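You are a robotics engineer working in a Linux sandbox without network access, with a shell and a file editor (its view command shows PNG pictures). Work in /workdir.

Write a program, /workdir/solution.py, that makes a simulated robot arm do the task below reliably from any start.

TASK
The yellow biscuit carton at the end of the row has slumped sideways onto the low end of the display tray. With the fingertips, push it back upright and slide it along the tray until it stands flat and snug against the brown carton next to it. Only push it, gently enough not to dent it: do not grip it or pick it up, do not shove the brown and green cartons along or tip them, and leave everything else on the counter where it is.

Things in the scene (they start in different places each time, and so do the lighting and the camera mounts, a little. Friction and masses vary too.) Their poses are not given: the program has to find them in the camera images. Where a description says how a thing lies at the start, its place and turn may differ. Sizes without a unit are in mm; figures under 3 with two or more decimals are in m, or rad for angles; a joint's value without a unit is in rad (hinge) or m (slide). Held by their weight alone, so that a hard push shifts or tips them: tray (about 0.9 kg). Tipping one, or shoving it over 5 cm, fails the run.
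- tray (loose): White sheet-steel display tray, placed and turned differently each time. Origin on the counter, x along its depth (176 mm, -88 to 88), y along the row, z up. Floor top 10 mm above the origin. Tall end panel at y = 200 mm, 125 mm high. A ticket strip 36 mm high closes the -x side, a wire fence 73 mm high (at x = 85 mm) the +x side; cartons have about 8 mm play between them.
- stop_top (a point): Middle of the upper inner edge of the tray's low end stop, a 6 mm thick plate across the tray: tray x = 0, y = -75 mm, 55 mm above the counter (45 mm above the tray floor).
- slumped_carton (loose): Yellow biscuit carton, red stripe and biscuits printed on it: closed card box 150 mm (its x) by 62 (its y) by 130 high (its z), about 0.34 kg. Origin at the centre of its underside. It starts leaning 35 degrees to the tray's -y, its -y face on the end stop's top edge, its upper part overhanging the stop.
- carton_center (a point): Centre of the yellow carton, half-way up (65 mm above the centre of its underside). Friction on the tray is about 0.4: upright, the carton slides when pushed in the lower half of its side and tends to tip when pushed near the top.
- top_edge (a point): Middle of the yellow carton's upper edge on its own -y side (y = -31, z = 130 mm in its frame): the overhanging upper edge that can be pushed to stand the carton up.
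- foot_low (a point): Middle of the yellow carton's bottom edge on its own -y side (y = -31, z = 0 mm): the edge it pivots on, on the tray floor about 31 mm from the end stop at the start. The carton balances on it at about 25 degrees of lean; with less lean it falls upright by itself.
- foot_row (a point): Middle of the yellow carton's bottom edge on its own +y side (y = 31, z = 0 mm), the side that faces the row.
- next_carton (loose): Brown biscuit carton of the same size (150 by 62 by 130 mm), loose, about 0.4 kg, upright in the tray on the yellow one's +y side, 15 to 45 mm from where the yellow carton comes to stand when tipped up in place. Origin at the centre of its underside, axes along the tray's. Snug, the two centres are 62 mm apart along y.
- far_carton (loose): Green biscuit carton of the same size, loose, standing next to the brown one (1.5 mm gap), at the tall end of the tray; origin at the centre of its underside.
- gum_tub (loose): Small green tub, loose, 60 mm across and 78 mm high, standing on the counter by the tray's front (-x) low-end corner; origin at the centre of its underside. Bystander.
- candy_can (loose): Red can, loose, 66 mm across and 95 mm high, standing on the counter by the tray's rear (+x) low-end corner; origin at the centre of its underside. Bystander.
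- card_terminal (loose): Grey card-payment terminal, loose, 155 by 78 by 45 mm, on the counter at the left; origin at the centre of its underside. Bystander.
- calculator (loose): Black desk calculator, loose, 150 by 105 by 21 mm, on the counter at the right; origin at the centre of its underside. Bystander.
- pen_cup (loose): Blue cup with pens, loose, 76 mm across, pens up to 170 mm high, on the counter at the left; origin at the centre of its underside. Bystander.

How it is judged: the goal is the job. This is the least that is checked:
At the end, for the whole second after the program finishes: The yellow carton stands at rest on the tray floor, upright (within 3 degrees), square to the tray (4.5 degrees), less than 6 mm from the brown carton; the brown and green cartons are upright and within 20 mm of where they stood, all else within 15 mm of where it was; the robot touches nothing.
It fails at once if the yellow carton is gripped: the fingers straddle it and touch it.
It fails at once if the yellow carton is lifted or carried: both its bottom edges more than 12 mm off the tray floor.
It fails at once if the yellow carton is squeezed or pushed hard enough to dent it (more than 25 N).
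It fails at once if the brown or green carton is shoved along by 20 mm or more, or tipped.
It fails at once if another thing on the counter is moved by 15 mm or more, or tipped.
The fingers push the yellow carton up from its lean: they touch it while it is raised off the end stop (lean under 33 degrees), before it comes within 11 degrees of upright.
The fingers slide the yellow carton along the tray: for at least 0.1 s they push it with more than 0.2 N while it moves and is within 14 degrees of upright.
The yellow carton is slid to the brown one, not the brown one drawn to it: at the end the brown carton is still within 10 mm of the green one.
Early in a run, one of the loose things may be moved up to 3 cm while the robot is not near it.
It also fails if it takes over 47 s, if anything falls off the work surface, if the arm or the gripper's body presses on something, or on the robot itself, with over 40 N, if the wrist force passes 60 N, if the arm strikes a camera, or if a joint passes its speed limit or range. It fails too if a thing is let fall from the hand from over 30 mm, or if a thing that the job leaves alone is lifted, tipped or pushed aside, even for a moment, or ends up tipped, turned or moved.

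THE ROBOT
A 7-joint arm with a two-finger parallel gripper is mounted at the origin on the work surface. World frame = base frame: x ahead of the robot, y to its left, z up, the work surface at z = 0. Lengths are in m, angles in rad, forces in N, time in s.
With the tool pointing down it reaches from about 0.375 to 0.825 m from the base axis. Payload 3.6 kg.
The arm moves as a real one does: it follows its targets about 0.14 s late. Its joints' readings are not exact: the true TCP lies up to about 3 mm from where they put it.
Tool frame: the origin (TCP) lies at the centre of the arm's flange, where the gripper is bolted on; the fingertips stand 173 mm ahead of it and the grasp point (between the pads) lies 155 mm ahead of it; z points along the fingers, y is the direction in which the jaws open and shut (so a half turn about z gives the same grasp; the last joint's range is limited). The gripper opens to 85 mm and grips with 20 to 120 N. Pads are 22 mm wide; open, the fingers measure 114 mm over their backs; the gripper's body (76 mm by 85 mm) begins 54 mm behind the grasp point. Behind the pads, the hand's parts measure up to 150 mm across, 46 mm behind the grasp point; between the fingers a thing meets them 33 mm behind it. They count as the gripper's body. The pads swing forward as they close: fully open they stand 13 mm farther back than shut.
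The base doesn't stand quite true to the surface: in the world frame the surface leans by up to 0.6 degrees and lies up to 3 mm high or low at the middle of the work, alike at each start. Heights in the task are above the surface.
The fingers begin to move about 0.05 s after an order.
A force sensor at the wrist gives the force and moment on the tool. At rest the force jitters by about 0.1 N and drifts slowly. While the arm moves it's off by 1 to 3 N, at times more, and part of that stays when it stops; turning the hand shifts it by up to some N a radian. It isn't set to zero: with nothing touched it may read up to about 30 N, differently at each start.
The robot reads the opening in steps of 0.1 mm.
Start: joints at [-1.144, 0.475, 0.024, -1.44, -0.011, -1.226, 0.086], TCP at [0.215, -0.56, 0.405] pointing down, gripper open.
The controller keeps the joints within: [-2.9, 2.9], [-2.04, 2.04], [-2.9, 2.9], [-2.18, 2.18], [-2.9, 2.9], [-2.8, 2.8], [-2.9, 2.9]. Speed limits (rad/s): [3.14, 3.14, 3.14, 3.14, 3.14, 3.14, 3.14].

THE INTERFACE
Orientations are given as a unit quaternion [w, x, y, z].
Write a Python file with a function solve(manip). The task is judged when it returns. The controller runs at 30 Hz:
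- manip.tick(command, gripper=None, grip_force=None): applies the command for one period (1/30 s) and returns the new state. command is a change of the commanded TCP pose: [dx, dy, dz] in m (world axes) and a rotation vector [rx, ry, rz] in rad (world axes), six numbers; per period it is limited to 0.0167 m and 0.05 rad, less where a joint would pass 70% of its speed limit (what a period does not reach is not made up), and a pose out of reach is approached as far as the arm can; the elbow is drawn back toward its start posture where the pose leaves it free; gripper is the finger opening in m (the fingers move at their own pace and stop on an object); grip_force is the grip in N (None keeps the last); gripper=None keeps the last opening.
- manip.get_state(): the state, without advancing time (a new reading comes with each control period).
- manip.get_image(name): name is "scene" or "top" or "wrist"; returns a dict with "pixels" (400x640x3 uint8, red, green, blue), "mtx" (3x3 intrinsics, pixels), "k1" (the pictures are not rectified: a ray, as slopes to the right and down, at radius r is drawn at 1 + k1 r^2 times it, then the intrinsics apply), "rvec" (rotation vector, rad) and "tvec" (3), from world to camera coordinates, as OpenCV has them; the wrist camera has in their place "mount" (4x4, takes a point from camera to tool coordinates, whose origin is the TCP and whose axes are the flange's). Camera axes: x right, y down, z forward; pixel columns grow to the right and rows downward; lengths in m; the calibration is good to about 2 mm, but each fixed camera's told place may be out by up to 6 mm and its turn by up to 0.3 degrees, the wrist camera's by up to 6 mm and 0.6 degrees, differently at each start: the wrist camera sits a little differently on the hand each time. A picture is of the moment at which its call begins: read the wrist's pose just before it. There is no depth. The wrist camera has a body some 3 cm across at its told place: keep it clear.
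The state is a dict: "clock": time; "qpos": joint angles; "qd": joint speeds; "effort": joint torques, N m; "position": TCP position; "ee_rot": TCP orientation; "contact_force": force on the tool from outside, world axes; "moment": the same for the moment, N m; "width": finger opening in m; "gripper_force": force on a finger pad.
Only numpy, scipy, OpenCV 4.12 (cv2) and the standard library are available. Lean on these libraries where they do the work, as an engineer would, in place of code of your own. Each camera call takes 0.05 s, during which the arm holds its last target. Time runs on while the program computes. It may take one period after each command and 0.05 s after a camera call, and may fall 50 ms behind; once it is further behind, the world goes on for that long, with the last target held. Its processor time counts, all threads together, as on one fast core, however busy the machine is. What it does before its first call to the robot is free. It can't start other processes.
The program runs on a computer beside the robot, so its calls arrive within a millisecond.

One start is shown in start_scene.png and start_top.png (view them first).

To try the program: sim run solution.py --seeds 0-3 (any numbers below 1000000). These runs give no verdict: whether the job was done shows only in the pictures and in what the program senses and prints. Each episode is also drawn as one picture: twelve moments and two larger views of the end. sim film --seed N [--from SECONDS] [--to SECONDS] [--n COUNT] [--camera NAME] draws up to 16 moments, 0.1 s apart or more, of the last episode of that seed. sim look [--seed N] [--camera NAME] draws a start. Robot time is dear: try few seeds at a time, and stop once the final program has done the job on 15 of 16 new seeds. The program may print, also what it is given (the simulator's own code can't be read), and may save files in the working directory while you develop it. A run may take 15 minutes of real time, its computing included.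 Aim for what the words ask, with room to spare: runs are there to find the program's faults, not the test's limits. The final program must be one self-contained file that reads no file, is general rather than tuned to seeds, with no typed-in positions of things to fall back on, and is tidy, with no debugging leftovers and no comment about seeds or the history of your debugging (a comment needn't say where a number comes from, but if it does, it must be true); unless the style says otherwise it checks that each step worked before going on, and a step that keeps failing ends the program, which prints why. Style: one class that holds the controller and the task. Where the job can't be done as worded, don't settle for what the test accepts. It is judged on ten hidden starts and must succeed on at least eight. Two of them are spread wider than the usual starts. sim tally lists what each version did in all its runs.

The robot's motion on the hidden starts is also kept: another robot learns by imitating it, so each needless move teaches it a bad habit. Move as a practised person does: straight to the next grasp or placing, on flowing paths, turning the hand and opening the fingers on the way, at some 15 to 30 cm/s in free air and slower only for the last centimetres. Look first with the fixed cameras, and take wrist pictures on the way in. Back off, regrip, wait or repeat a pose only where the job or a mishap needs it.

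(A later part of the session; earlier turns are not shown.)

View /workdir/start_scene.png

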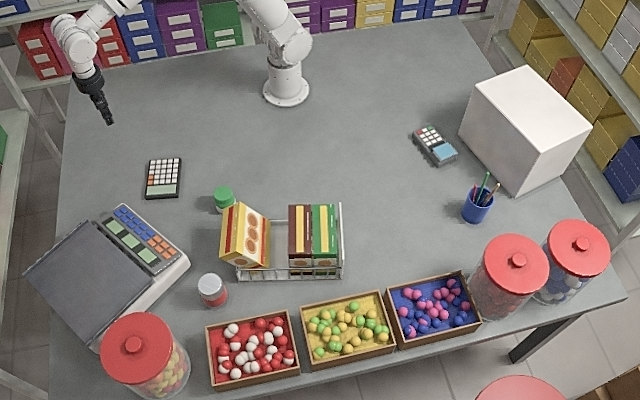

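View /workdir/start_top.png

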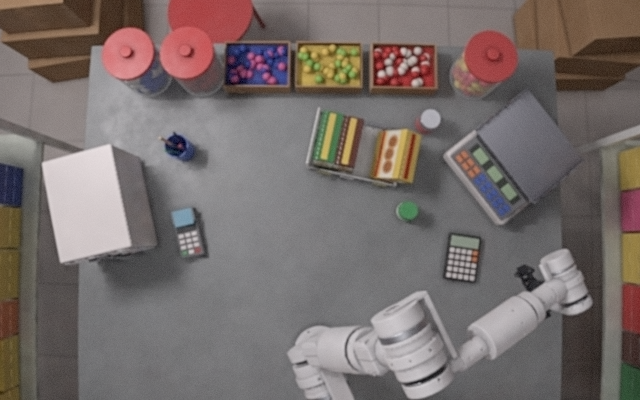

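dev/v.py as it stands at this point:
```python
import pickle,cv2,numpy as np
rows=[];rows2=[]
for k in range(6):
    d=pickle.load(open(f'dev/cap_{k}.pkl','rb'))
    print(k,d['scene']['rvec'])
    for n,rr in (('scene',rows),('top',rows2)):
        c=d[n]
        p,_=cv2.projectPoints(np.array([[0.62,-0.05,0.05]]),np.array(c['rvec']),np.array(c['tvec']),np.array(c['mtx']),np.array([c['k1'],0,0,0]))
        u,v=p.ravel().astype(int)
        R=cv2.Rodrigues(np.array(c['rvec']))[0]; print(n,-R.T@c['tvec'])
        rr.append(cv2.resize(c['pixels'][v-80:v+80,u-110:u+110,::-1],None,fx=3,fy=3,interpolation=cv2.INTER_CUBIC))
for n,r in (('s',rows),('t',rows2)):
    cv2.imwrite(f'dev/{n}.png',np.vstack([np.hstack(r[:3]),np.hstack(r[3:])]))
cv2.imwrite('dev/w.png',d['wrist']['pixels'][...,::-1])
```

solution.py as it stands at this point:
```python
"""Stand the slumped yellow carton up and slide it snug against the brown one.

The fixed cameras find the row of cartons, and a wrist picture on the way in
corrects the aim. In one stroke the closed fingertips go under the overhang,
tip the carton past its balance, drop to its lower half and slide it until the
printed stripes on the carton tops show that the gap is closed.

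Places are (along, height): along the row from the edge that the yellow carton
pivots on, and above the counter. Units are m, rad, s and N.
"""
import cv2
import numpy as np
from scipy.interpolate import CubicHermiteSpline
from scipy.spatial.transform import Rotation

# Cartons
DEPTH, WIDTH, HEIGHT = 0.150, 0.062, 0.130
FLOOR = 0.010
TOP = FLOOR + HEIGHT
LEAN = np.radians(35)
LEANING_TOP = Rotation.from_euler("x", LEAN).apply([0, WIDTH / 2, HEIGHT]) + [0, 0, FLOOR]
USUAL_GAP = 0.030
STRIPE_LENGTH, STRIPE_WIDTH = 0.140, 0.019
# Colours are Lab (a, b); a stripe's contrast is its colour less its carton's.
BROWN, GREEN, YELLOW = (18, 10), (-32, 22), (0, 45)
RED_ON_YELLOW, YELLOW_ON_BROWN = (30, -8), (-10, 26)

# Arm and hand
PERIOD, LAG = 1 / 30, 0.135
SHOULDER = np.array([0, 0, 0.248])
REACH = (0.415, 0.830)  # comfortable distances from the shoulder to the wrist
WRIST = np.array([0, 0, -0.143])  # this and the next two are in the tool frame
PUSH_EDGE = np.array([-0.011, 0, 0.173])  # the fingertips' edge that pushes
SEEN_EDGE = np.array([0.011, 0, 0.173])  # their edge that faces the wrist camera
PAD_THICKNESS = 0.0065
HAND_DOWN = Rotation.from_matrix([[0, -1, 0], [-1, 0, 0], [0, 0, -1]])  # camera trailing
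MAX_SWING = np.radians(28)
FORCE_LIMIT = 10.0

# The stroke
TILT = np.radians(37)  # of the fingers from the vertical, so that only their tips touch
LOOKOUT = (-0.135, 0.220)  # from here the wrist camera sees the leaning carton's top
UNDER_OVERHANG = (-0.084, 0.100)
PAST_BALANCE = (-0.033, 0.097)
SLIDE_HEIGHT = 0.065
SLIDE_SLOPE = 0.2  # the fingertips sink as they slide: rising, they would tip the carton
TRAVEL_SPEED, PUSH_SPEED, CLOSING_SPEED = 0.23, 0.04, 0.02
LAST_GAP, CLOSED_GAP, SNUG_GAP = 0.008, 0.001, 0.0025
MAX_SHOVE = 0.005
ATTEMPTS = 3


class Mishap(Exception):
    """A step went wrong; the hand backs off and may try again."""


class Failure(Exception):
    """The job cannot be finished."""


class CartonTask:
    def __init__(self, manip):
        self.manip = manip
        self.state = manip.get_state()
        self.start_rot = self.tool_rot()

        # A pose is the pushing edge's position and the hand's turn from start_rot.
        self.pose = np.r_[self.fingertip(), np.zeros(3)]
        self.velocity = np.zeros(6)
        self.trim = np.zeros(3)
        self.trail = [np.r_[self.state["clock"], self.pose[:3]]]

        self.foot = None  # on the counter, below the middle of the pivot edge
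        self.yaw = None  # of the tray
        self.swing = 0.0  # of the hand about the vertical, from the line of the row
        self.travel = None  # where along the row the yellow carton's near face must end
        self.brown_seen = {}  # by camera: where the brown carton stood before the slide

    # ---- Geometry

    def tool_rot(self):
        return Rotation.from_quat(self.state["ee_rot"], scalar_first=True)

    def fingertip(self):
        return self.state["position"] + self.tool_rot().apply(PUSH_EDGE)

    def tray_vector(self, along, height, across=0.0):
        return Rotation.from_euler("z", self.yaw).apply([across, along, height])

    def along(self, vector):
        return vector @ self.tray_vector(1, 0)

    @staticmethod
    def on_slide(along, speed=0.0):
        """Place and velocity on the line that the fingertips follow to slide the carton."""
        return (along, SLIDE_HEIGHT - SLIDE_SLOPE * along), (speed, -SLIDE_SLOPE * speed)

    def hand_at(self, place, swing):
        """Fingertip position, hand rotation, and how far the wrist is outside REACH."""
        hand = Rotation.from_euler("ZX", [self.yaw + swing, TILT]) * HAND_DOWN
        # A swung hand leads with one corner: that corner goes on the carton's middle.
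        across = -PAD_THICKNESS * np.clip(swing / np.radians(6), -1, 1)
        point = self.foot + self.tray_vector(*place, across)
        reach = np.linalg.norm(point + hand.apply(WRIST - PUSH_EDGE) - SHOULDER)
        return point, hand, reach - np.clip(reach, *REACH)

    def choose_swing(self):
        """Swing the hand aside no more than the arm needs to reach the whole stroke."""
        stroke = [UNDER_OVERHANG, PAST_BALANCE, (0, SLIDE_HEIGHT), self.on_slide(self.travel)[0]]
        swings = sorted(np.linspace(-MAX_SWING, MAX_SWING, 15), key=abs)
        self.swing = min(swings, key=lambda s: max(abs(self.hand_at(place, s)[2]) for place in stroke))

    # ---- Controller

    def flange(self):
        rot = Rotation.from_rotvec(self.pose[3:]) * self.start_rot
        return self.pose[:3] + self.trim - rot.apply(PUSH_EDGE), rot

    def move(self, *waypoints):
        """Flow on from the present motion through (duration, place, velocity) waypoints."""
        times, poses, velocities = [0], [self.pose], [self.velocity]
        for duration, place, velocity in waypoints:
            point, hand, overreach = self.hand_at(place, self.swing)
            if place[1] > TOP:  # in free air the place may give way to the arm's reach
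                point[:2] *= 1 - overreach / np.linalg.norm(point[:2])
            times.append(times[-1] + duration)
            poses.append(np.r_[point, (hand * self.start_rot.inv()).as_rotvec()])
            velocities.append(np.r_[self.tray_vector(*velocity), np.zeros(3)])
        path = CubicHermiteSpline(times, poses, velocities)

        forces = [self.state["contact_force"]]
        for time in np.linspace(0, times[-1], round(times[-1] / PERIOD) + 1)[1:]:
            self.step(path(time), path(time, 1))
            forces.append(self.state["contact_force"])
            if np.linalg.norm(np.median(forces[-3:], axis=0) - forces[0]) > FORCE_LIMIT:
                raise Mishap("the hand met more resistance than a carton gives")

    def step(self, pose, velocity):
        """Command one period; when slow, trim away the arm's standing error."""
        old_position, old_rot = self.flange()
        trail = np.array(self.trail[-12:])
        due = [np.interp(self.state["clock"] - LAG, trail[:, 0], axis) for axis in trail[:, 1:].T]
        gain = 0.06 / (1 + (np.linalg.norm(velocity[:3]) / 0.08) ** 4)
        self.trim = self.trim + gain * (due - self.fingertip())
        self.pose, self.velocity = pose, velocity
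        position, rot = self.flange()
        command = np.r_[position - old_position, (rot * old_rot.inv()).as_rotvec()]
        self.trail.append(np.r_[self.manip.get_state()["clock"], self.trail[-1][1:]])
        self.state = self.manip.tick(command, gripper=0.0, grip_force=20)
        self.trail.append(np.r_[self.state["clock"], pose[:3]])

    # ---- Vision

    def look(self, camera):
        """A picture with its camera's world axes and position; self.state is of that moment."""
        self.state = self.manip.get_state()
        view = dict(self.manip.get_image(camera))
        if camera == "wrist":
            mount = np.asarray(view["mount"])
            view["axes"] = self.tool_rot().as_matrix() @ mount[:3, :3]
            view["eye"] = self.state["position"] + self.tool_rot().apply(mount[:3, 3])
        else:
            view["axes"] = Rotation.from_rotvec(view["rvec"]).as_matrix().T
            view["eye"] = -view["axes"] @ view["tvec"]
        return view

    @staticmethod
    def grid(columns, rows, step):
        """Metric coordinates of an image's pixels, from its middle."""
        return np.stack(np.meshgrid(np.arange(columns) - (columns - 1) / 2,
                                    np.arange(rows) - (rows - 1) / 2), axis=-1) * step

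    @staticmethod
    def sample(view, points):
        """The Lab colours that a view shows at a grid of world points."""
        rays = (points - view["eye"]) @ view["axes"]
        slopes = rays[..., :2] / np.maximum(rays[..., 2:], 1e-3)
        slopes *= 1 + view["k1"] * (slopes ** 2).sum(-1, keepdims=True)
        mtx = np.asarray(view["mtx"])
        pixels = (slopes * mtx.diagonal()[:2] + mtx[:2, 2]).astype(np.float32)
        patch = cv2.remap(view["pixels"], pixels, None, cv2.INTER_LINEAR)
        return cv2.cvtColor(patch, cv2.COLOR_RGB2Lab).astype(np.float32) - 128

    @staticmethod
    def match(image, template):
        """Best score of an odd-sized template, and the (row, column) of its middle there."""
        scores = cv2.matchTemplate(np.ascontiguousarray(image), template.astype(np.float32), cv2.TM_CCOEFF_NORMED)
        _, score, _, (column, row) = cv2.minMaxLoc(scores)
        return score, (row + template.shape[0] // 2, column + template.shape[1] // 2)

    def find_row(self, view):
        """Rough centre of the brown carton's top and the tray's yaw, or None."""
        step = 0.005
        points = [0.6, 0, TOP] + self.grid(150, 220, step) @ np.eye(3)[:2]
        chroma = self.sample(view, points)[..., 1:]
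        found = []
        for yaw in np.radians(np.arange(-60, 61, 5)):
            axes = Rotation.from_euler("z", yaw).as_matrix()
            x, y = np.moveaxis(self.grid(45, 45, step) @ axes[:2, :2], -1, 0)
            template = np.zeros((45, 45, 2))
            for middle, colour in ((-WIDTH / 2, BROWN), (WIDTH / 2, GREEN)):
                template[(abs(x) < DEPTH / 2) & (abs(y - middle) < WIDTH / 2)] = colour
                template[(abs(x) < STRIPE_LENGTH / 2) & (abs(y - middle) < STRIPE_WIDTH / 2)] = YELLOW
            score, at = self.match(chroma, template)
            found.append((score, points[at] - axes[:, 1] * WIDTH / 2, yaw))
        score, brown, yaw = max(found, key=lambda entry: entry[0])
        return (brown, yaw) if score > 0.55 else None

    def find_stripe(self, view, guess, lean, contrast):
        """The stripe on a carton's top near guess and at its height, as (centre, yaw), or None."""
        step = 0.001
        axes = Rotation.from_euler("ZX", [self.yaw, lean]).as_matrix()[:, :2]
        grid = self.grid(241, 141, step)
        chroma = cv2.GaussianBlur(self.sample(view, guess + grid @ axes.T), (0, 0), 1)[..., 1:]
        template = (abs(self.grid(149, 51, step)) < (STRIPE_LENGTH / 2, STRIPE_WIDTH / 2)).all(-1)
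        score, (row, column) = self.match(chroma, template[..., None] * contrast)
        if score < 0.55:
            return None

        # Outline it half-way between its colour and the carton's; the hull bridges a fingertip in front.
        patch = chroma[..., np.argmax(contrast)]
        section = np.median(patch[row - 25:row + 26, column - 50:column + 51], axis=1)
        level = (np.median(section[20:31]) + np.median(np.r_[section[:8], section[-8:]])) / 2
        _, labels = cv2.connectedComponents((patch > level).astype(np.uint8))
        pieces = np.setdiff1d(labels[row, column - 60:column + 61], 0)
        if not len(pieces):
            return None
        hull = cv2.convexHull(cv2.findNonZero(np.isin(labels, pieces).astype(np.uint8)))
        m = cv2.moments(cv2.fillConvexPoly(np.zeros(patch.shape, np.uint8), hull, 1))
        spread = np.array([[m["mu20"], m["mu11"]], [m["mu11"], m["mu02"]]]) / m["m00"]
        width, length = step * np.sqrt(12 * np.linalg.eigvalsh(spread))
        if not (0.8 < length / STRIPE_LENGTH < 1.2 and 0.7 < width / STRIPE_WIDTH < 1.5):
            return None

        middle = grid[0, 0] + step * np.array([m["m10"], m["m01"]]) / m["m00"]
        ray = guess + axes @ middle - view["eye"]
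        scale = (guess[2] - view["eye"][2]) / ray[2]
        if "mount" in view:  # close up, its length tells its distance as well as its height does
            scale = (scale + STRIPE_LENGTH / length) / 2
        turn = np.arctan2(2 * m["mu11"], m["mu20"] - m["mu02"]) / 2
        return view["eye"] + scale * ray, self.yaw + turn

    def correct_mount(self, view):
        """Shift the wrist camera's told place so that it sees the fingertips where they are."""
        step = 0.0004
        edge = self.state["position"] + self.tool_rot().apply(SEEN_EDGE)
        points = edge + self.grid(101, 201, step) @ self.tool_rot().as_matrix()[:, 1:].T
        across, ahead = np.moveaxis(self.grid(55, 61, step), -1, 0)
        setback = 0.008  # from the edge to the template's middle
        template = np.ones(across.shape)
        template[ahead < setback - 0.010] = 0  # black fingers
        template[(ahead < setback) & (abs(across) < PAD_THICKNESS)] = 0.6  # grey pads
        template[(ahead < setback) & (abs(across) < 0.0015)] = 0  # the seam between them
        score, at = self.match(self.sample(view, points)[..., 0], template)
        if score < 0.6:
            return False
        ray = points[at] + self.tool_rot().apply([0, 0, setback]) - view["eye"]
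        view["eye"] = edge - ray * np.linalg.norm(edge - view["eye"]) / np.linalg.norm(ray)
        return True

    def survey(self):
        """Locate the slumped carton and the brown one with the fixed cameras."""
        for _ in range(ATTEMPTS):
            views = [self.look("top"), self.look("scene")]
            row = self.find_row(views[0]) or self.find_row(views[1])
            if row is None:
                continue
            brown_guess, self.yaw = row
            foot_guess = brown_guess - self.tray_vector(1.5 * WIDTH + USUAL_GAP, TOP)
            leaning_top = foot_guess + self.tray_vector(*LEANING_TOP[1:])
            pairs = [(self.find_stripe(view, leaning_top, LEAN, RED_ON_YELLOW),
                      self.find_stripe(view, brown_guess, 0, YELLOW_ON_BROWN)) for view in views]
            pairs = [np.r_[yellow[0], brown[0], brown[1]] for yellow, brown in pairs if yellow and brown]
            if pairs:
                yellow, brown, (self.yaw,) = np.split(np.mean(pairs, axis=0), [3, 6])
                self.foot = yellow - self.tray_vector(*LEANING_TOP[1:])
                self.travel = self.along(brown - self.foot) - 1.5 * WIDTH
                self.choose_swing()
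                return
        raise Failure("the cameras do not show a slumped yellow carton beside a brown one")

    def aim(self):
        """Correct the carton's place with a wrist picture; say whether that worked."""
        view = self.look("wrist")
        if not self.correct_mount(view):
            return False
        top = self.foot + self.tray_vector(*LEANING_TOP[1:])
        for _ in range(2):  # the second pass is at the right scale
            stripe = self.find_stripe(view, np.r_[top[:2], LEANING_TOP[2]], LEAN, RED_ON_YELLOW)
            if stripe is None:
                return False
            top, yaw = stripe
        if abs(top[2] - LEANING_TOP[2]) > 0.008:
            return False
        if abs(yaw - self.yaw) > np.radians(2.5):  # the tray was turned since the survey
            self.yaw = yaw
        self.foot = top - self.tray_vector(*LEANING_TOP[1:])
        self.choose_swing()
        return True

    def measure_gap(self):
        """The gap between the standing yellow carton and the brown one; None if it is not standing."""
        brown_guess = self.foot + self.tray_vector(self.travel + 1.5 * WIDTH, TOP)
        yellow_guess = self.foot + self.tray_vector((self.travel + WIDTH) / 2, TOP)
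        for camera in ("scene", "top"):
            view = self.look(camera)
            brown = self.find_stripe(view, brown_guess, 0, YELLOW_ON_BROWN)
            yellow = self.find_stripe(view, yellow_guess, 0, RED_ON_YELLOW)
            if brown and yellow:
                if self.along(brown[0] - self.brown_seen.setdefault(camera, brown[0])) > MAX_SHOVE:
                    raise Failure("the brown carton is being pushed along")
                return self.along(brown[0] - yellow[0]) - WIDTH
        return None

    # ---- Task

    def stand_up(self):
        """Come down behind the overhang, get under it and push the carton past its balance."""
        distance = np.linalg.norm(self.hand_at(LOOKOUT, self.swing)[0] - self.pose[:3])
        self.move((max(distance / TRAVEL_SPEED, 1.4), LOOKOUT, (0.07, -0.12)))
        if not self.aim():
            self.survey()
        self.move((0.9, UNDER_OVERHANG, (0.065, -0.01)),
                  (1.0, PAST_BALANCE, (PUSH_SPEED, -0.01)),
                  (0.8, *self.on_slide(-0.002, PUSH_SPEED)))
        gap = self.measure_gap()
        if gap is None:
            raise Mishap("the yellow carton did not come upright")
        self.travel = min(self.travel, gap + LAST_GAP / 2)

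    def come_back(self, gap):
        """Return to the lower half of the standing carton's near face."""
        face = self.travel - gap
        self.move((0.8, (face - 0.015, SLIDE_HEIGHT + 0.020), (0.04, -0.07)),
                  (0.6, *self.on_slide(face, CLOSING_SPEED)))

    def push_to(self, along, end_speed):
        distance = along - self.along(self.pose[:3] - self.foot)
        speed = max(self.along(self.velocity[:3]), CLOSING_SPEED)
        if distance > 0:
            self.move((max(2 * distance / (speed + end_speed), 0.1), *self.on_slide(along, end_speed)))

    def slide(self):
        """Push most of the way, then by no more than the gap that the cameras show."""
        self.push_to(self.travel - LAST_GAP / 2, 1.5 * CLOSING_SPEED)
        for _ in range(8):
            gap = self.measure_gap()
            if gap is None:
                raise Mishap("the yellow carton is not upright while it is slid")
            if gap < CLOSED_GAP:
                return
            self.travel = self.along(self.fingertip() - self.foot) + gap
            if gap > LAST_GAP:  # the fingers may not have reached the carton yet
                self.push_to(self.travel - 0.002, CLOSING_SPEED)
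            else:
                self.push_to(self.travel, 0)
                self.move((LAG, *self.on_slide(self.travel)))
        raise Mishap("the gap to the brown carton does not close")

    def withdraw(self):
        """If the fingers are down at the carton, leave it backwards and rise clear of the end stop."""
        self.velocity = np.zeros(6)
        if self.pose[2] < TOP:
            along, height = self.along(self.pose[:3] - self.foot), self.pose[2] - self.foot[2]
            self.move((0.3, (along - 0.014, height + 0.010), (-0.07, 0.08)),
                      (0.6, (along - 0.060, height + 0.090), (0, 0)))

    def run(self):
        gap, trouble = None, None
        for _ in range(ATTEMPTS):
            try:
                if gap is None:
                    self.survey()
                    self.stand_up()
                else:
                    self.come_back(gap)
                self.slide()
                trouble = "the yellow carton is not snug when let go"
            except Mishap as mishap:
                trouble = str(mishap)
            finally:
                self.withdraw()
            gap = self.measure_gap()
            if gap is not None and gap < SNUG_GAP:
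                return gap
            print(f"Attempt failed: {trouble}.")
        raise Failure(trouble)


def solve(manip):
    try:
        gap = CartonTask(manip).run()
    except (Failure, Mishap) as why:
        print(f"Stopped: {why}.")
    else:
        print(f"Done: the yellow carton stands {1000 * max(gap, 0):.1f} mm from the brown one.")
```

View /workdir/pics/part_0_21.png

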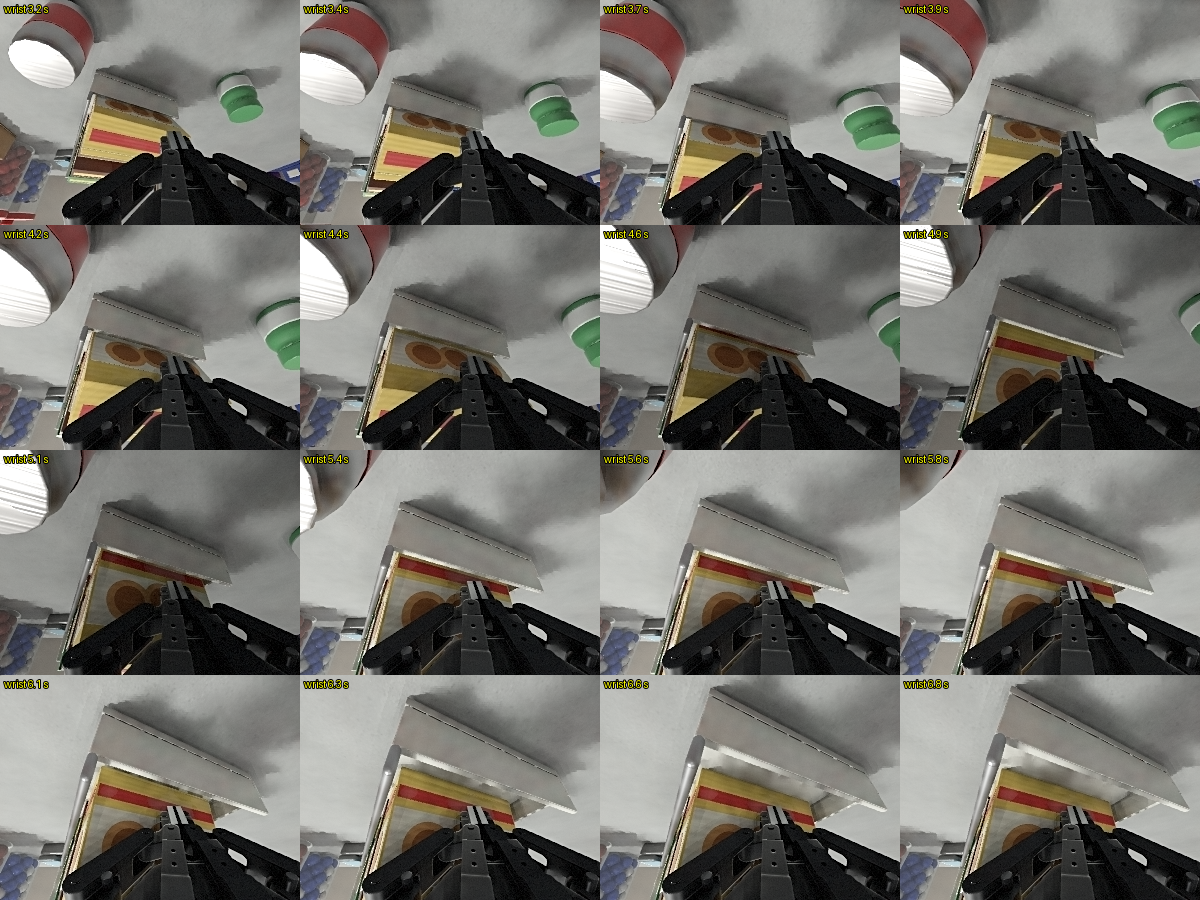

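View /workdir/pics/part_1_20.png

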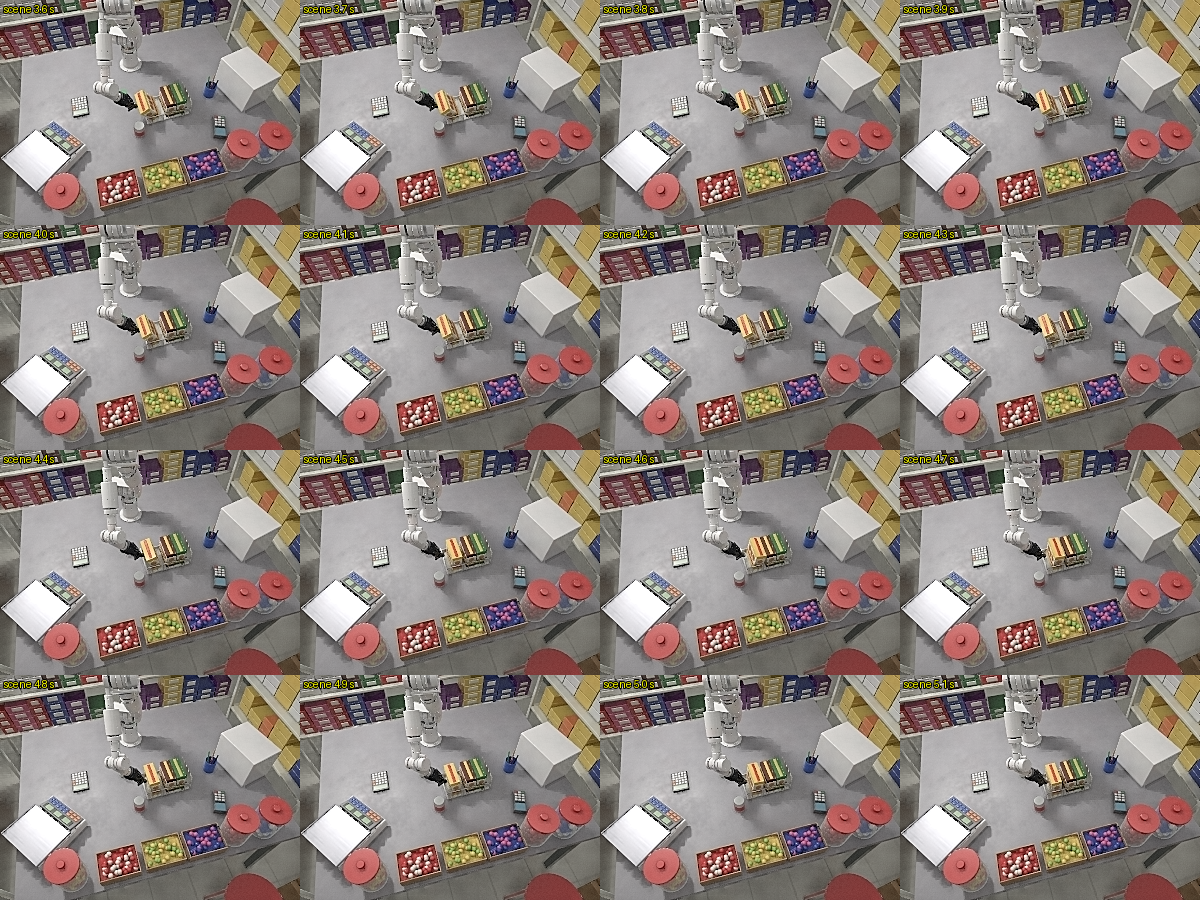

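```bash
cd /workdir; python3 - <<'E'
s=open('solution.py').read()
def rep(a,b):
    global s
    assert s.count(a)==1,a
    s=s.replace(a,b)
rep("FORCE_LIMIT = 10.0","FORCE_LIMIT = 12.0")
rep("def move(self, *waypoints):","def move(self, *waypoints, force_limit=FORCE_LIMIT):")
rep('''        forces = [self.state["contact_force"]]
''','''        if self.pose[2] > TOP:
            self.idle_force = self.state["contact_force"]
        forces = [self.idle_force] * 2
''')
rep("- forces[0]) > FORCE_LIMIT","- self.idle_force) > force_limit")
rep("(along - 0.060, height + 0.090), (0, 0)))","(along - 0.060, max(height + 0.060, TOP + 0.010)), (0, 0)), force_limit=np.inf)")
rep('''        self.trail = [np.r_[self.state["clock"], self.pose[:3]]]
''','''        self.trail = [np.r_[self.state["clock"], self.pose[:3]]]  # (time, position) as commanded
        self.idle_force = self.state["contact_force"]  # the sensor's reading with nothing touched
''')
rep('''LAST_GAP, CLOSED_GAP, SNUG_GAP = 0.008, 0.001, 0.0025
MAX_SHOVE = 0.005
''','''LAST_GAP = 0.008  # small enough to close in one push
CLOSED_GAP, SNUG_GAP = 0.001, 0.0025  # good enough while pushing, and after letting go
MAX_SHOVE = 0.005
MAX_PUSHES = 8
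''')
rep("range(8)","range(MAX_PUSHES)")
rep("except (Failure, Mishap) as why","except Failure as why")
rep('''    def push_to(self, along, end_speed):
''','''    def push_to(self, along, end_speed):
        """Go forward on the sliding line, changing speed evenly."""
''')
rep('''    def run(self):
''','''    def run(self):
        """Do the job, and return the gap seen after letting go."""
''')
open('solution.py','w').write(s)
E
mk(){ cat solution.py dev/wrap.py > dev/$1.py; cat >> dev/$1.py; }
for v in "a -0.052" "b 0.012"; do set -- $v; mk mis$1 <<E
_st=CartonTask.step;_n=[0]
def _s(s,p,v):
    _st(s,p,v)
    if p[2]<TOP and s.along(p[:3]-s.foot)>$2 and _n[0]<3:
        _n[0]+=1;s.state=dict(s.state);s.state['contact_force']=s.state['contact_force']+15
CartonTask.step=_s
E
done; sim run dev/misa.py --seeds 29; sim run dev/misb.py --seeds 24
```

```text
seed 29: ran (12.75 s, 0.22 s of it while the program computed)
  peaks (forces smoothed over 0.04 s; joint_speed as a share of its limit): {'wrist_N': 3.95, 'joint_speed': 0.25}
  printed:
    aim True foot [ 533.2 -103.5   -1.8] d [-2.   1.2 -1.8] yaw -10.6 swing 0 travel 22.1
    4.67 gap None tip [  -0.7 -110.3  156.4] trim [ 2.3 -0.3 -1.7]
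    Attempt failed: the hand met more resistance than a carton gives.
    aim True foot [ 531.2 -106.5   -1.6] d [-3.1 -1.3 -1.6] yaw -10.7 swing 0 travel 23.0
    9.02 gap 24.7 tip [-0.2 -7.2 68.4] trim [ 2.2  0.3 -2.9] brown [  5.7 116.5 140. ] yawY -0.2 B -0.0
    9.67 gap 13.3 tip [-0.4 12.6 60.8] trim [ 2.4  1.1 -2.2] brown [  5.4 116.6 140. ] yawY -0.3 B 0.0
    9.92 gap 4.2 tip [-0.4 21.6 59.8] trim [ 2.6  1.3 -1.7] brown [  5.2 116.6 140. ] yawY -0.0 B -0.1
    10.30 gap 0.1 tip [ 0.1 26.5 60.3] trim [ 2.7  0.7 -1.7] brown [  6.2 118.  140. ] yawY -0.1 B -0.3
    11.25 gap 0.9 tip [  0.1 -31.9 140.8] trim [ 2.7  0.6 -1.9] brown [  7.1 118.4 140. ] yawY 0.2 B -0.3
    Done: the yellow carton stands 0.9 mm from the brown one.
    log 7b0a
seed 29 drawn, picture: /workdir/pics/film_27_29.png
1 run
seed 24: ran (12.22 s, 0.15 s of it while the program computed)
  peaks (forces smoothed over 0.04 s; joint_speed as a share of its limit): {'wrist_N': 4.87, 'joint_speed': 0.2}
  printed:
    aim True foot [460.    9.5  -1.5] d [ 4.2 -5.1 -1.5] yaw 0.3 swing 0 travel 39.4
    5.13 gap 29.2 tip [-0.2 -7.3 68.6] trim [ 2.1 -0.2 -2.6] brown [ -2.4 133.4 140. ] yawY -0.0 B -0.1
    6.52 gap 27.7 tip [ -0.4 -40.5 139.8] trim [ 2.5  0.7 -2. ] brown [ -2.6 133.3 140. ] yawY -0.1 B 0.1
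    Attempt failed: the hand met more resistance than a carton gives.
    8.90 gap 14.7 tip [-0.3 26.1 59.3] trim [ 2.4  0.7 -1.9] brown [ -2.7 133.3 140. ] yawY -0.0 B 0.1
    9.35 gap 4.8 tip [ 0.1 36.5 58.2] trim [ 2.6  0.1 -1.7] brown [ -2.6 133.4 140. ] yawY 0.3 B -0.0
    9.77 gap -0.1 tip [ 0.2 41.1 57.3] trim [ 2.5  0.1 -2.1] brown [ -2.7 133.3 140. ] yawY 0.2 B 0.1
    10.72 gap -0.1 tip [ -0.1 -15.9 139.6] trim [ 2.5  0.  -2.2] brown [ -2.6 133.7 140. ] yawY 0.3 B 0.0
    Done: the yellow carton stands 0.0 mm from the brown one.
    log 1195
seed 24 drawn, picture: /workdir/pics/film_28_24.png
1 run
```

```bash
cd /workdir; sim run solution.py --seeds 7001-7008
```

```text
seed 7001: ran (8.4 s, 0.17 s of it while the program computed)
  peaks (forces smoothed over 0.04 s; joint_speed as a share of its limit): {'wrist_N': 2.63, 'joint_speed': 0.2}
  printed:
    Done: the yellow carton stands 0.0 mm from the brown one.
seed 7002: ran (9.16 s, 0.12 s of it while the program computed)
  peaks (forces smoothed over 0.04 s; joint_speed as a share of its limit): {'wrist_N': 3.21, 'joint_speed': 0.18}
  printed:
    Done: the yellow carton stands 0.0 mm from the brown one.
seed 7003: ran (8.4 s, 0.17 s of it while the program computed)
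  peaks (forces smoothed over 0.04 s; joint_speed as a share of its limit): {'wrist_N': 3.07, 'joint_speed': 0.31}
  printed:
    Done: the yellow carton stands 0.3 mm from the brown one.
seed 7004: ran (8.83 s, 0.12 s of it while the program computed)
  peaks (forces smoothed over 0.04 s; joint_speed as a share of its limit): {'wrist_N': 5.25, 'joint_speed': 0.24}
  printed:
    Done: the yellow carton stands 0.4 mm from the brown one.
seed 7005: ran (8.58 s, 0.17 s of it while the program computed)
  peaks (forces smoothed over 0.04 s; joint_speed as a share of its limit): {'wrist_N': 2.78, 'joint_speed': 0.19}
  printed:
    Done: the yellow carton stands 0.0 mm from the brown one.
seed 7006: ran (8.96 s, 0.17 s of it while the program computed)
  peaks (forces smoothed over 0.04 s; joint_speed as a share of its limit): {'wrist_N': 3.04, 'joint_speed': 0.17}
  printed:
    Done: the yellow carton stands 0.3 mm from the brown one.
seed 7007: ran (8.95 s, 0.17 s of it while the program computed)
  peaks (forces smoothed over 0.04 s; joint_speed as a share of its limit): {'wrist_N': 2.06, 'joint_speed': 0.18}
  printed:
    Done: the yellow carton stands 0.2 mm from the brown one.
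seed 7008: ran (9.0 s, 0.18 s of it while the program computed)
  peaks (forces smoothed over 0.04 s; joint_speed as a share of its limit): {'wrist_N': 3.29, 'joint_speed': 0.2}
  printed:
    Done: the yellow carton stands 0.2 mm from the brown one.
seed 7001 drawn, picture: /workdir/pics/film_36_7001.png
seed 7002 drawn, picture: /workdir/pics/film_36_7002.png
seed 7003 drawn, picture: /workdir/pics/film_36_7003.png
seed 7004 drawn, picture: /workdir/pics/film_36_7004.png
seed 7005 drawn, picture: /workdir/pics/film_36_7005.png
seed 7006 drawn, picture: /workdir/pics/film_36_7006.png
seed 7007 drawn, picture: /workdir/pics/film_36_7007.png
seed 7008 drawn, picture: /workdir/pics/film_36_7008.png
8 run
```

```bash
cd /workdir; sim run solution.py --seeds 7009-7016 | grep -v drawn; python3 - <<'E'
import cv2,glob,numpy as np
fs=sorted(glob.glob('pics/film_*_70??.png'),key=lambda f:f[-8:]);A=[];B=[]
for f in fs:
    im=cv2.imread(f);a=im[0:225,0:300];b=im[450:675,900:1200]
    d=np.clip(cv2.absdiff(cv2.GaussianBlur(a,(3,3),0),cv2.GaussianBlur(b,(3,3),0)).astype(int)*4,0,255).astype(np.uint8)
    A.append(cv2.resize(np.vstack([b[60:170,50:260],d[60:170,50:260]]),None,fx=2,fy=2));c=im[675:,:600].copy();cv2.putText(c,f[-8:-4],(5,60),0,1,(0,0,255),2);B.append(np.vstack([cv2.resize(c,(400,300))[40:],im[675+90:675+300,720:1120]]))
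for n,L in(('w',A),('r',B)): cv2.imwrite(f'dev/{n}.png',np.vstack([np.hstack(L[i:i+4]) for i in range(0,16,4)]))
E
```

View /workdir/dev/r.png

View /workdir/dev/w.png

```text
seed 7009: ran (8.76 s, 0.19 s of it while the program computed)
  peaks (forces smoothed over 0.04 s; joint_speed as a share of its limit): {'wrist_N': 4.05, 'joint_speed': 0.21}
  printed:
    Done: the yellow carton stands 0.1 mm from the brown one.
seed 7010: ran (9.28 s, 0.2 s of it while the program computed)
  peaks (forces smoothed over 0.04 s; joint_speed as a share of its limit): {'wrist_N': 3.68, 'joint_speed': 0.21}
  printed:
    Done: the yellow carton stands 0.3 mm from the brown one.
seed 7011: ran (9.44 s, 0.21 s of it while the program computed)
  peaks (forces smoothed over 0.04 s; joint_speed as a share of its limit): {'wrist_N': 3.16, 'joint_speed': 0.22}
  printed:
    Done: the yellow carton stands 0.3 mm from the brown one.
seed 7012: ran (8.96 s, 0.19 s of it while the program computed)
  peaks (forces smoothed over 0.04 s; joint_speed as a share of its limit): {'wrist_N': 5.73, 'joint_speed': 0.22}
  printed:
    Done: the yellow carton stands 0.0 mm from the brown one.
seed 7013: ran (9.67 s, 0.11 s of it while the program computed)
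  peaks (forces smoothed over 0.04 s; joint_speed as a share of its limit): {'wrist_N': 2.57, 'joint_speed': 0.22}
  printed:
    Done: the yellow carton stands 0.0 mm from the brown one.
seed 7014: ran (9.4 s, 0.15 s of it while the program computed)
  peaks (forces smoothed over 0.04 s; joint_speed as a share of its limit): {'wrist_N': 3.71, 'joint_speed': 0.22}
  printed:
    Done: the yellow carton stands 0.1 mm from the brown one.
seed 7015: ran (9.17 s, 0.13 s of it while the program computed)
  peaks (forces smoothed over 0.04 s; joint_speed as a share of its limit): {'wrist_N': 3.07, 'joint_speed': 0.26}
  printed:
    Done: the yellow carton stands 0.6 mm from the brown one.
seed 7016: ran (9.02 s, 0.15 s of it while the program computed)
  peaks (forces smoothed over 0.04 s; joint_speed as a share of its limit): {'wrist_N': 3.64, 'joint_speed': 0.27}
  printed:
    Done: the yellow carton stands 0.3 mm from the brown one.
8 run
```

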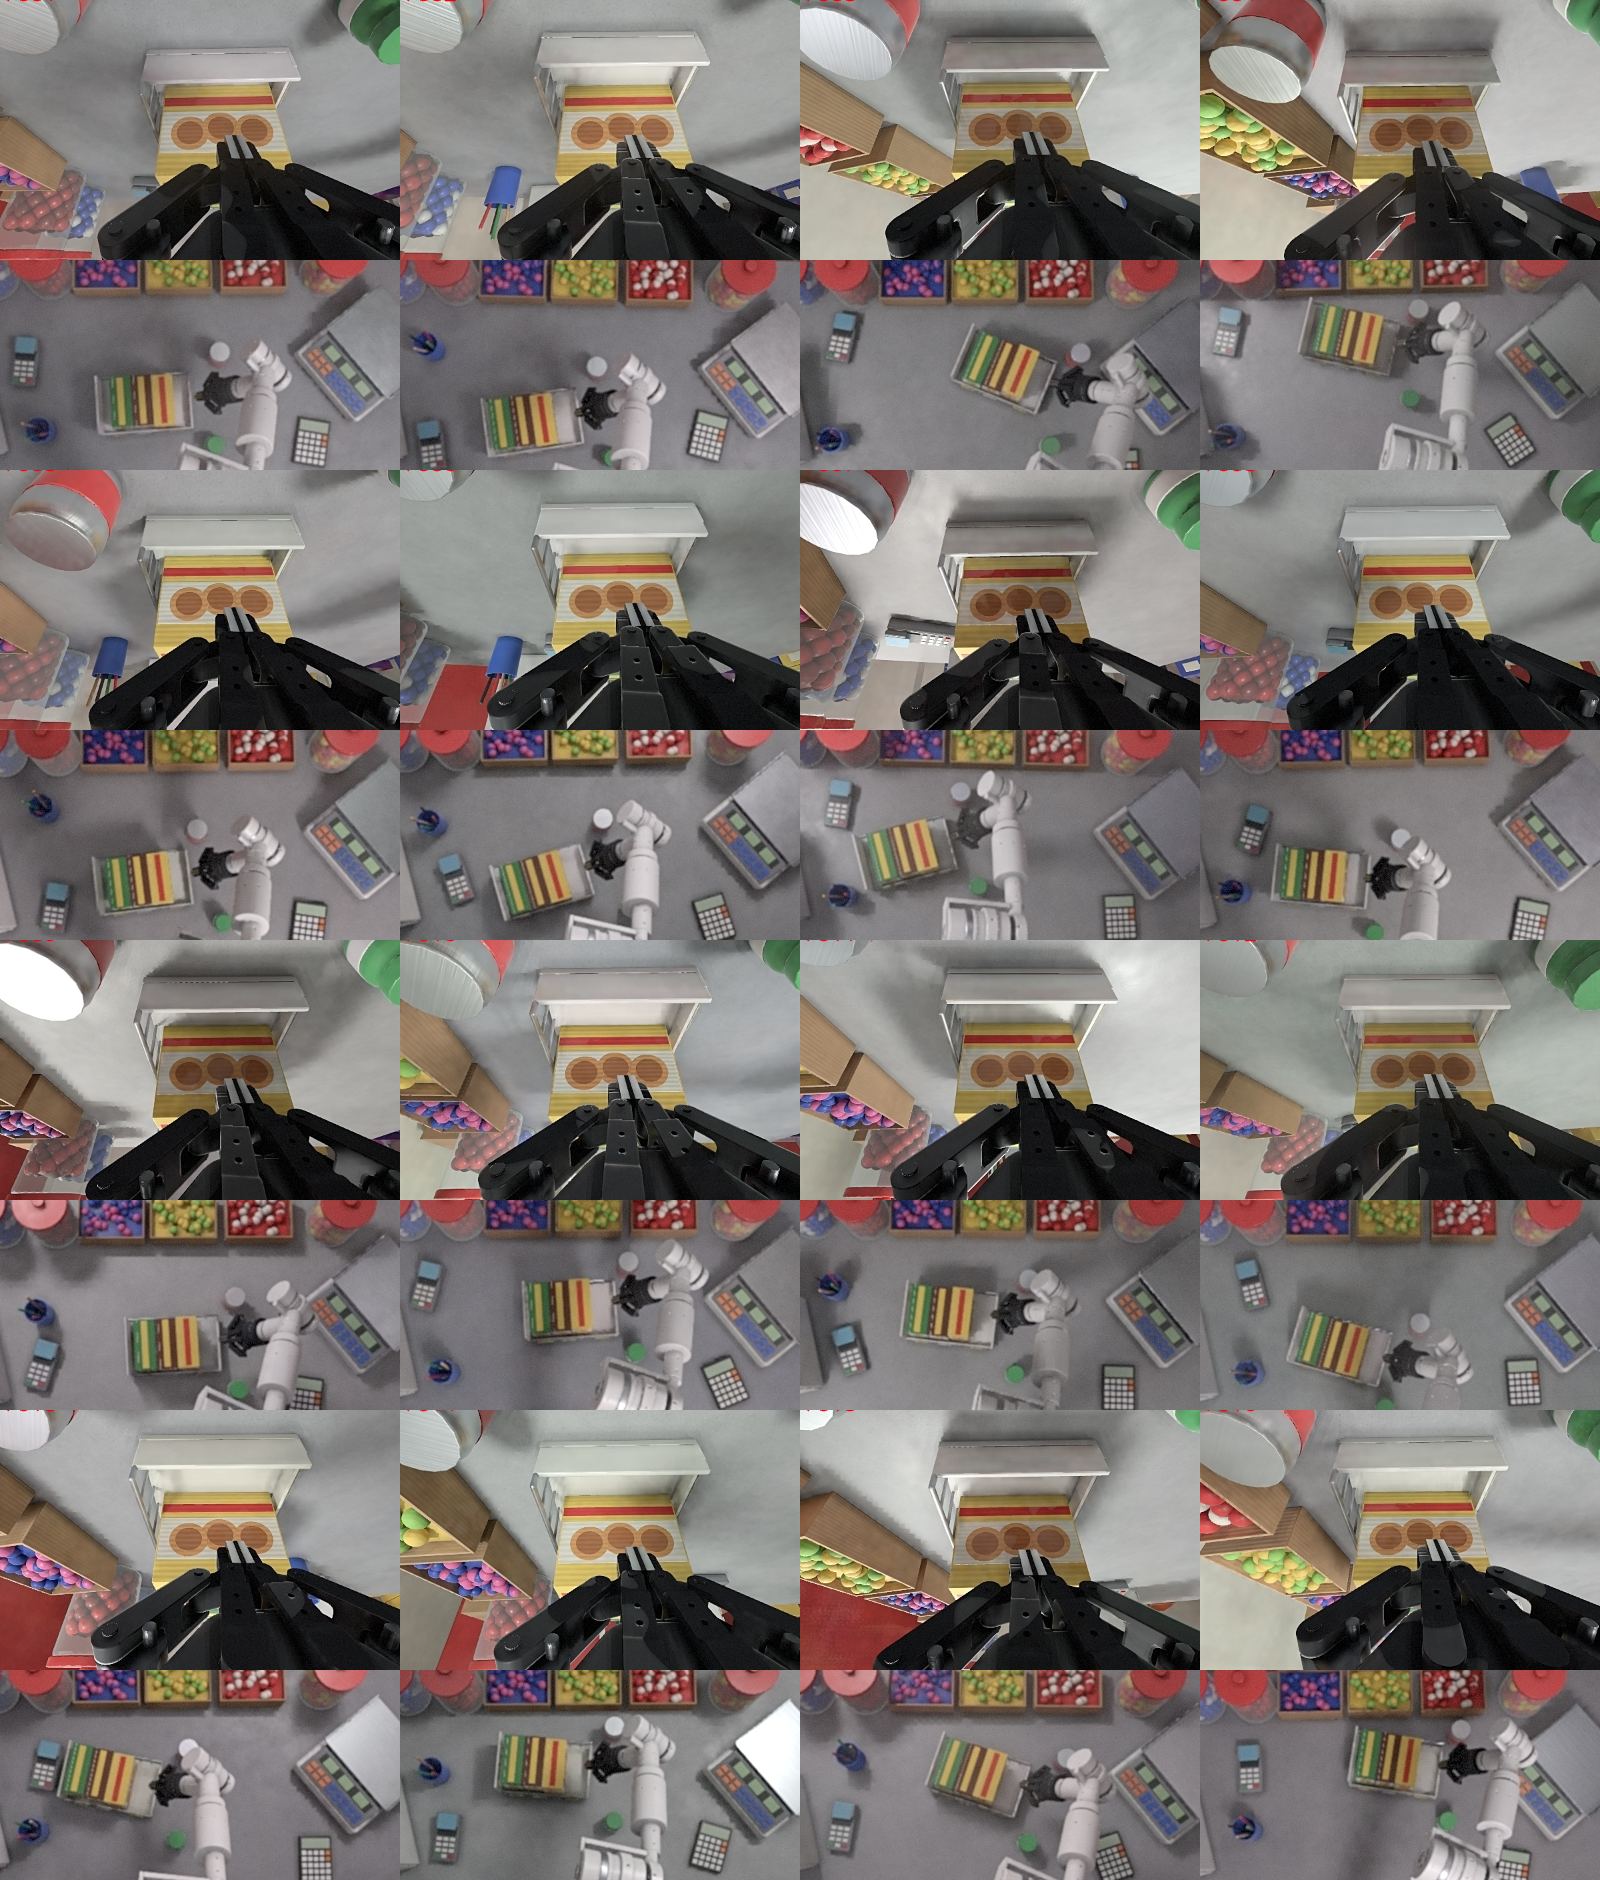

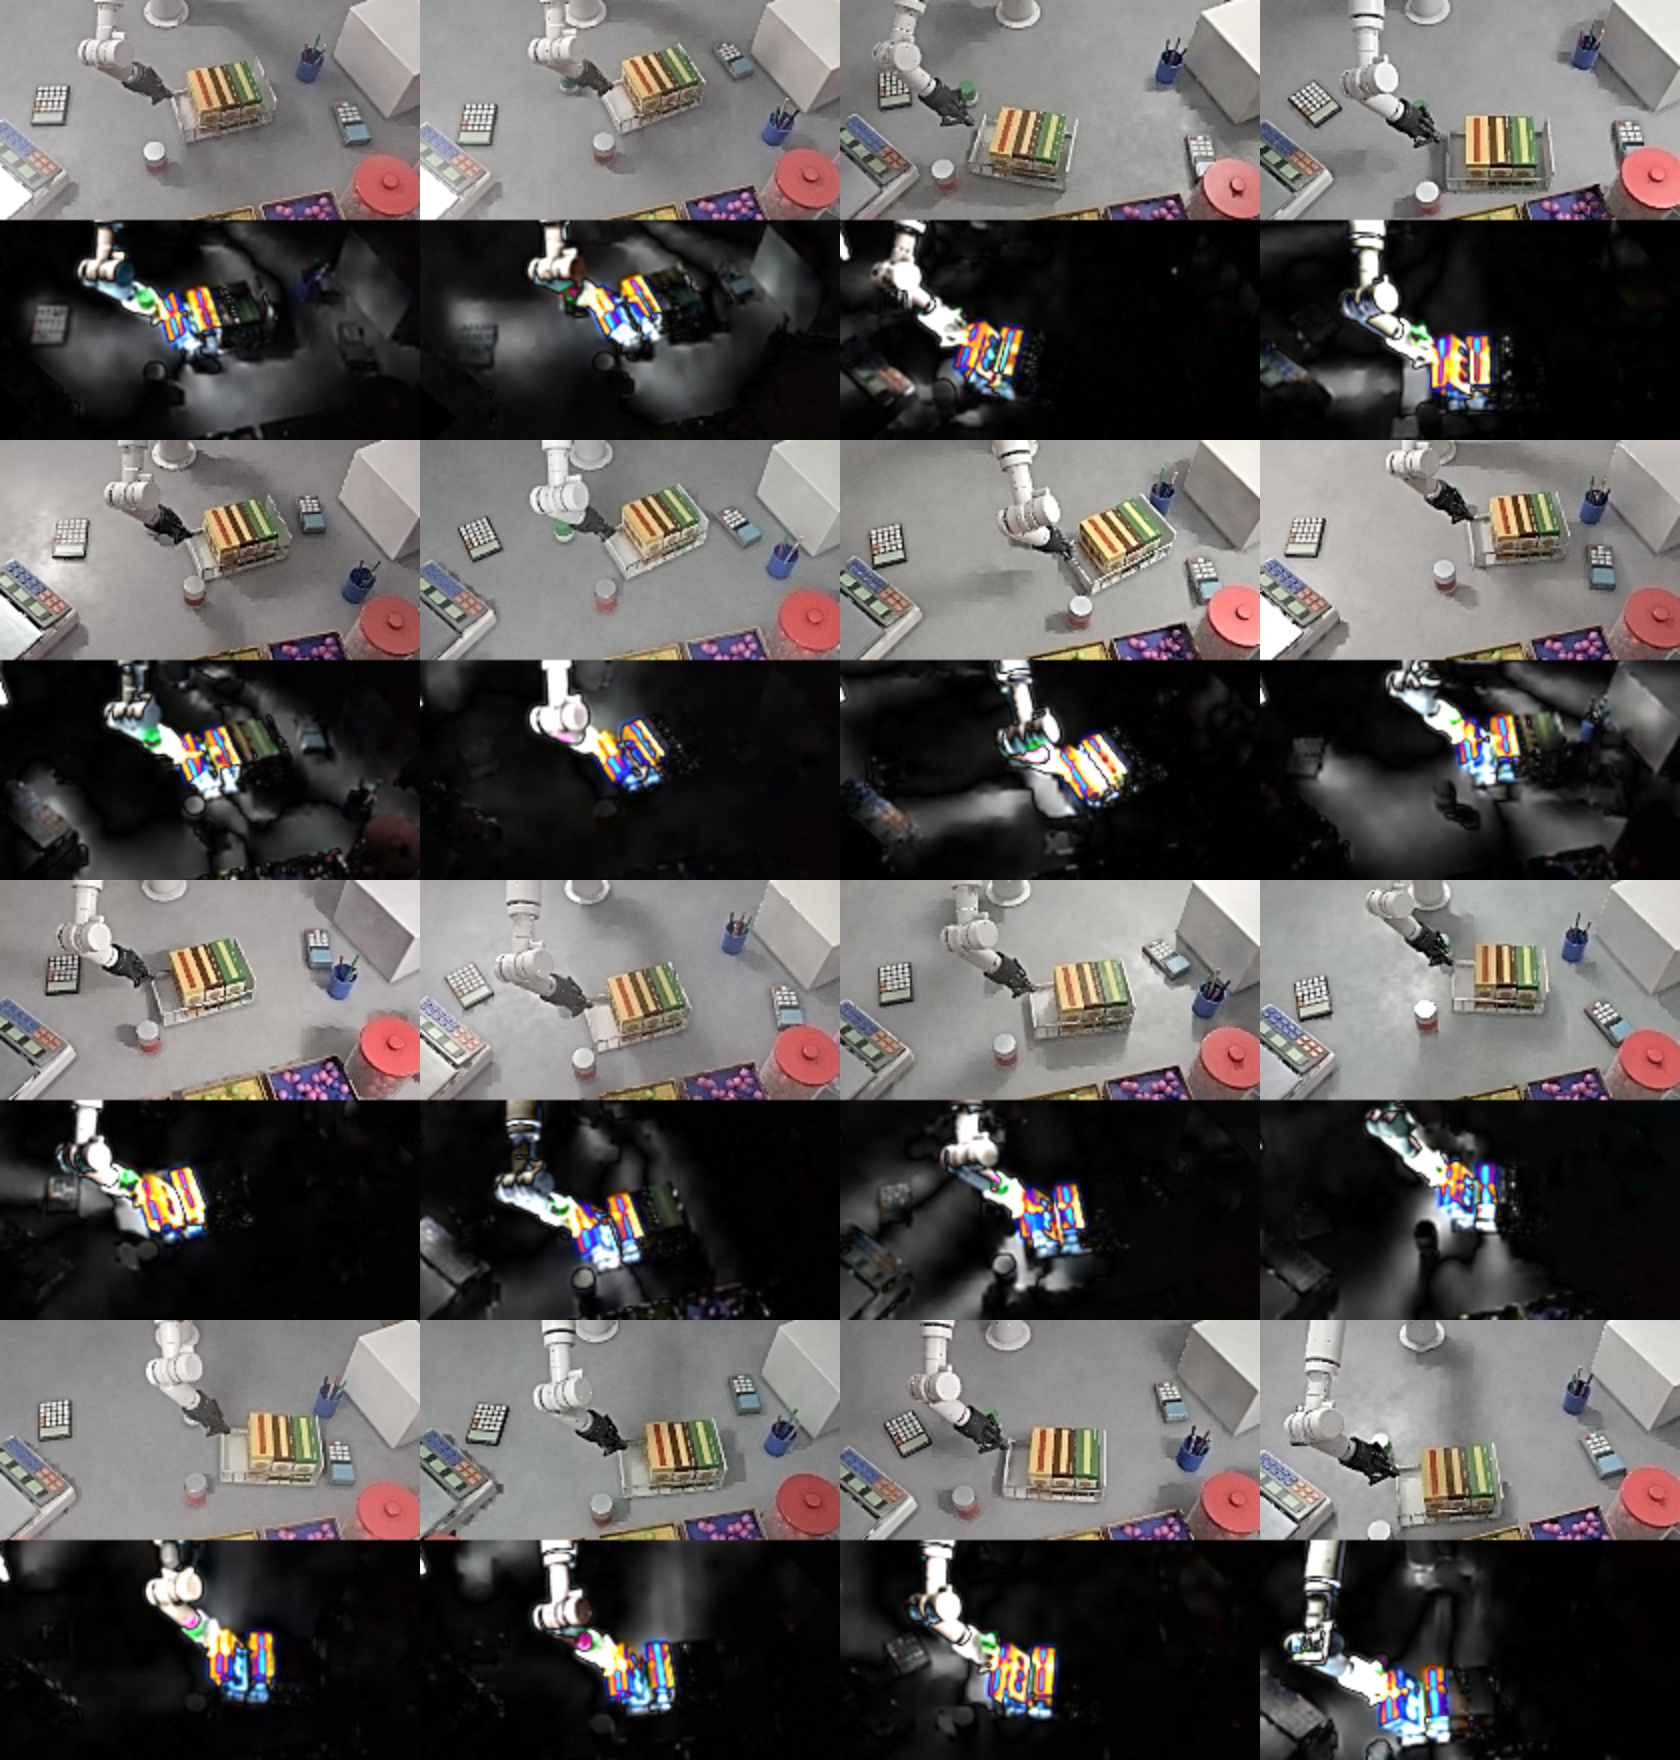

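```bash
cd /workdir; cat > dev/br.py <<'E'
import pickle,sys,glob,numpy as np
sys.path.insert(0,'.')
from solution import *
class M:
    def get_state(s): return s.st
    def get_image(s,n): return s.im[n]
for f in sorted(glob.glob('dev/log_*.pkl')):
    log,imgs=pickle.load(open(f,'rb'));m=M();m.st=imgs[0][1];m.im={n:i for n,s,i in imgs[:2]};t=CartonTask(m);t.survey()
    g=t.foot+t.tray_vector(t.travel+.093,TOP);a=t.find_stripe(t.look('scene'),g,0,YELLOW_ON_BROWN)
    m.im={n:i for n,s,i in imgs[-3:]};b=t.find_stripe(t.look('scene'),g,0,YELLOW_ON_BROWN)
    print(f,'gap0 %.0f brown moved %.1f'%(t.travel*1e3,1e3*t.along(b[0]-a[0])))
E
python3 dev/br.py; sim tally | tail -30; rm -rf __pycache__
```

```text
dev/log_1195.pkl gap0 39 brown moved 0.4
dev/log_2b38.pkl gap0 36 brown moved 0.8
dev/log_4f6e.pkl gap0 39 brown moved 0.2
dev/log_5d33.pkl gap0 44 brown moved 1.0
dev/log_641d.pkl gap0 36 brown moved 1.3
dev/log_6454.pkl gap0 43 brown moved -0.4
dev/log_7b0a.pkl gap0 22 brown moved 1.6
dev/log_8907.pkl gap0 16 brown moved 0.5
dev/log_9e4b.pkl gap0 39 brown moved 0.3
dev/log_c061.pkl gap0 15 brown moved 0.4
dev/log_c972.pkl gap0 29 brown moved -0.3
dev/log_e742.pkl gap0 32 brown moved 0.2
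dev/log_e82e.pkl gap0 20 brown moved 0.9
dev/log_efba.pkl gap0 29 brown moved 0.3
dev/log_fcc7.pkl gap0 21 brown moved 0.4
versions 1-2: 8 runs
version 3, dev/run.py: 4 runs, on seeds 0,17,28,35; peak wrist force 5 N, highest fall 1 mm, largest shift of a thing to be left alone 2 mm
version 4, dev/run.py: 4 runs, on seeds 16-17,23,35; peak wrist force 4 N, highest fall 1 mm, largest shift of a thing to be left alone 0 mm
version 5, dev/run.py: 4 runs, on seeds 0,16-17,26; peak wrist force 6 N, highest fall 1 mm, largest shift of a thing to be left alone 1 mm
version 6, dev/shifta.py: 1 runs, on seeds 20; peak wrist force 4 N, highest fall 1 mm, largest shift of a thing to be left alone 0 mm
version 7, dev/shiftb.py: 1 runs, on seeds 22; peak wrist force 3 N, highest fall 1 mm, largest shift of a thing to be left alone 0 mm
version 8, dev/shiftc.py: 1 runs, on seeds 24; peak wrist force 5 N, highest fall 1 mm, largest shift of a thing to be left alone 0 mm
version 9, dev/swp.py: 1 runs, on seeds 21; peak wrist force 4 N, highest fall 1 mm, largest shift of a thing to be left alone 1 mm
version 10, dev/swn.py: 1 runs, on seeds 45; peak wrist force 3 N, highest fall 1 mm, largest shift of a thing to be left alone 2 mm
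version 11, dev/noaim.py: 1 runs, on seeds 25; peak wrist force 3 N, highest fall 1 mm, largest shift of a thing to be left alone 0 mm
version 12, dev/misa.py: 1 runs, on seeds 29; peak wrist force 4 N, highest fall 0 mm, largest shift of a thing to be left alone 2 mm
version 13, dev/misb.py: 1 runs, on seeds 24; peak wrist force 5 N, highest fall 0 mm, largest shift of a thing to be left alone 1 mm
version 14, solution.py as it stands: 16 runs, on seeds 7001-7016; peak wrist force 6 N, highest fall 1 mm, largest shift of a thing to be left alone 1 mm
```

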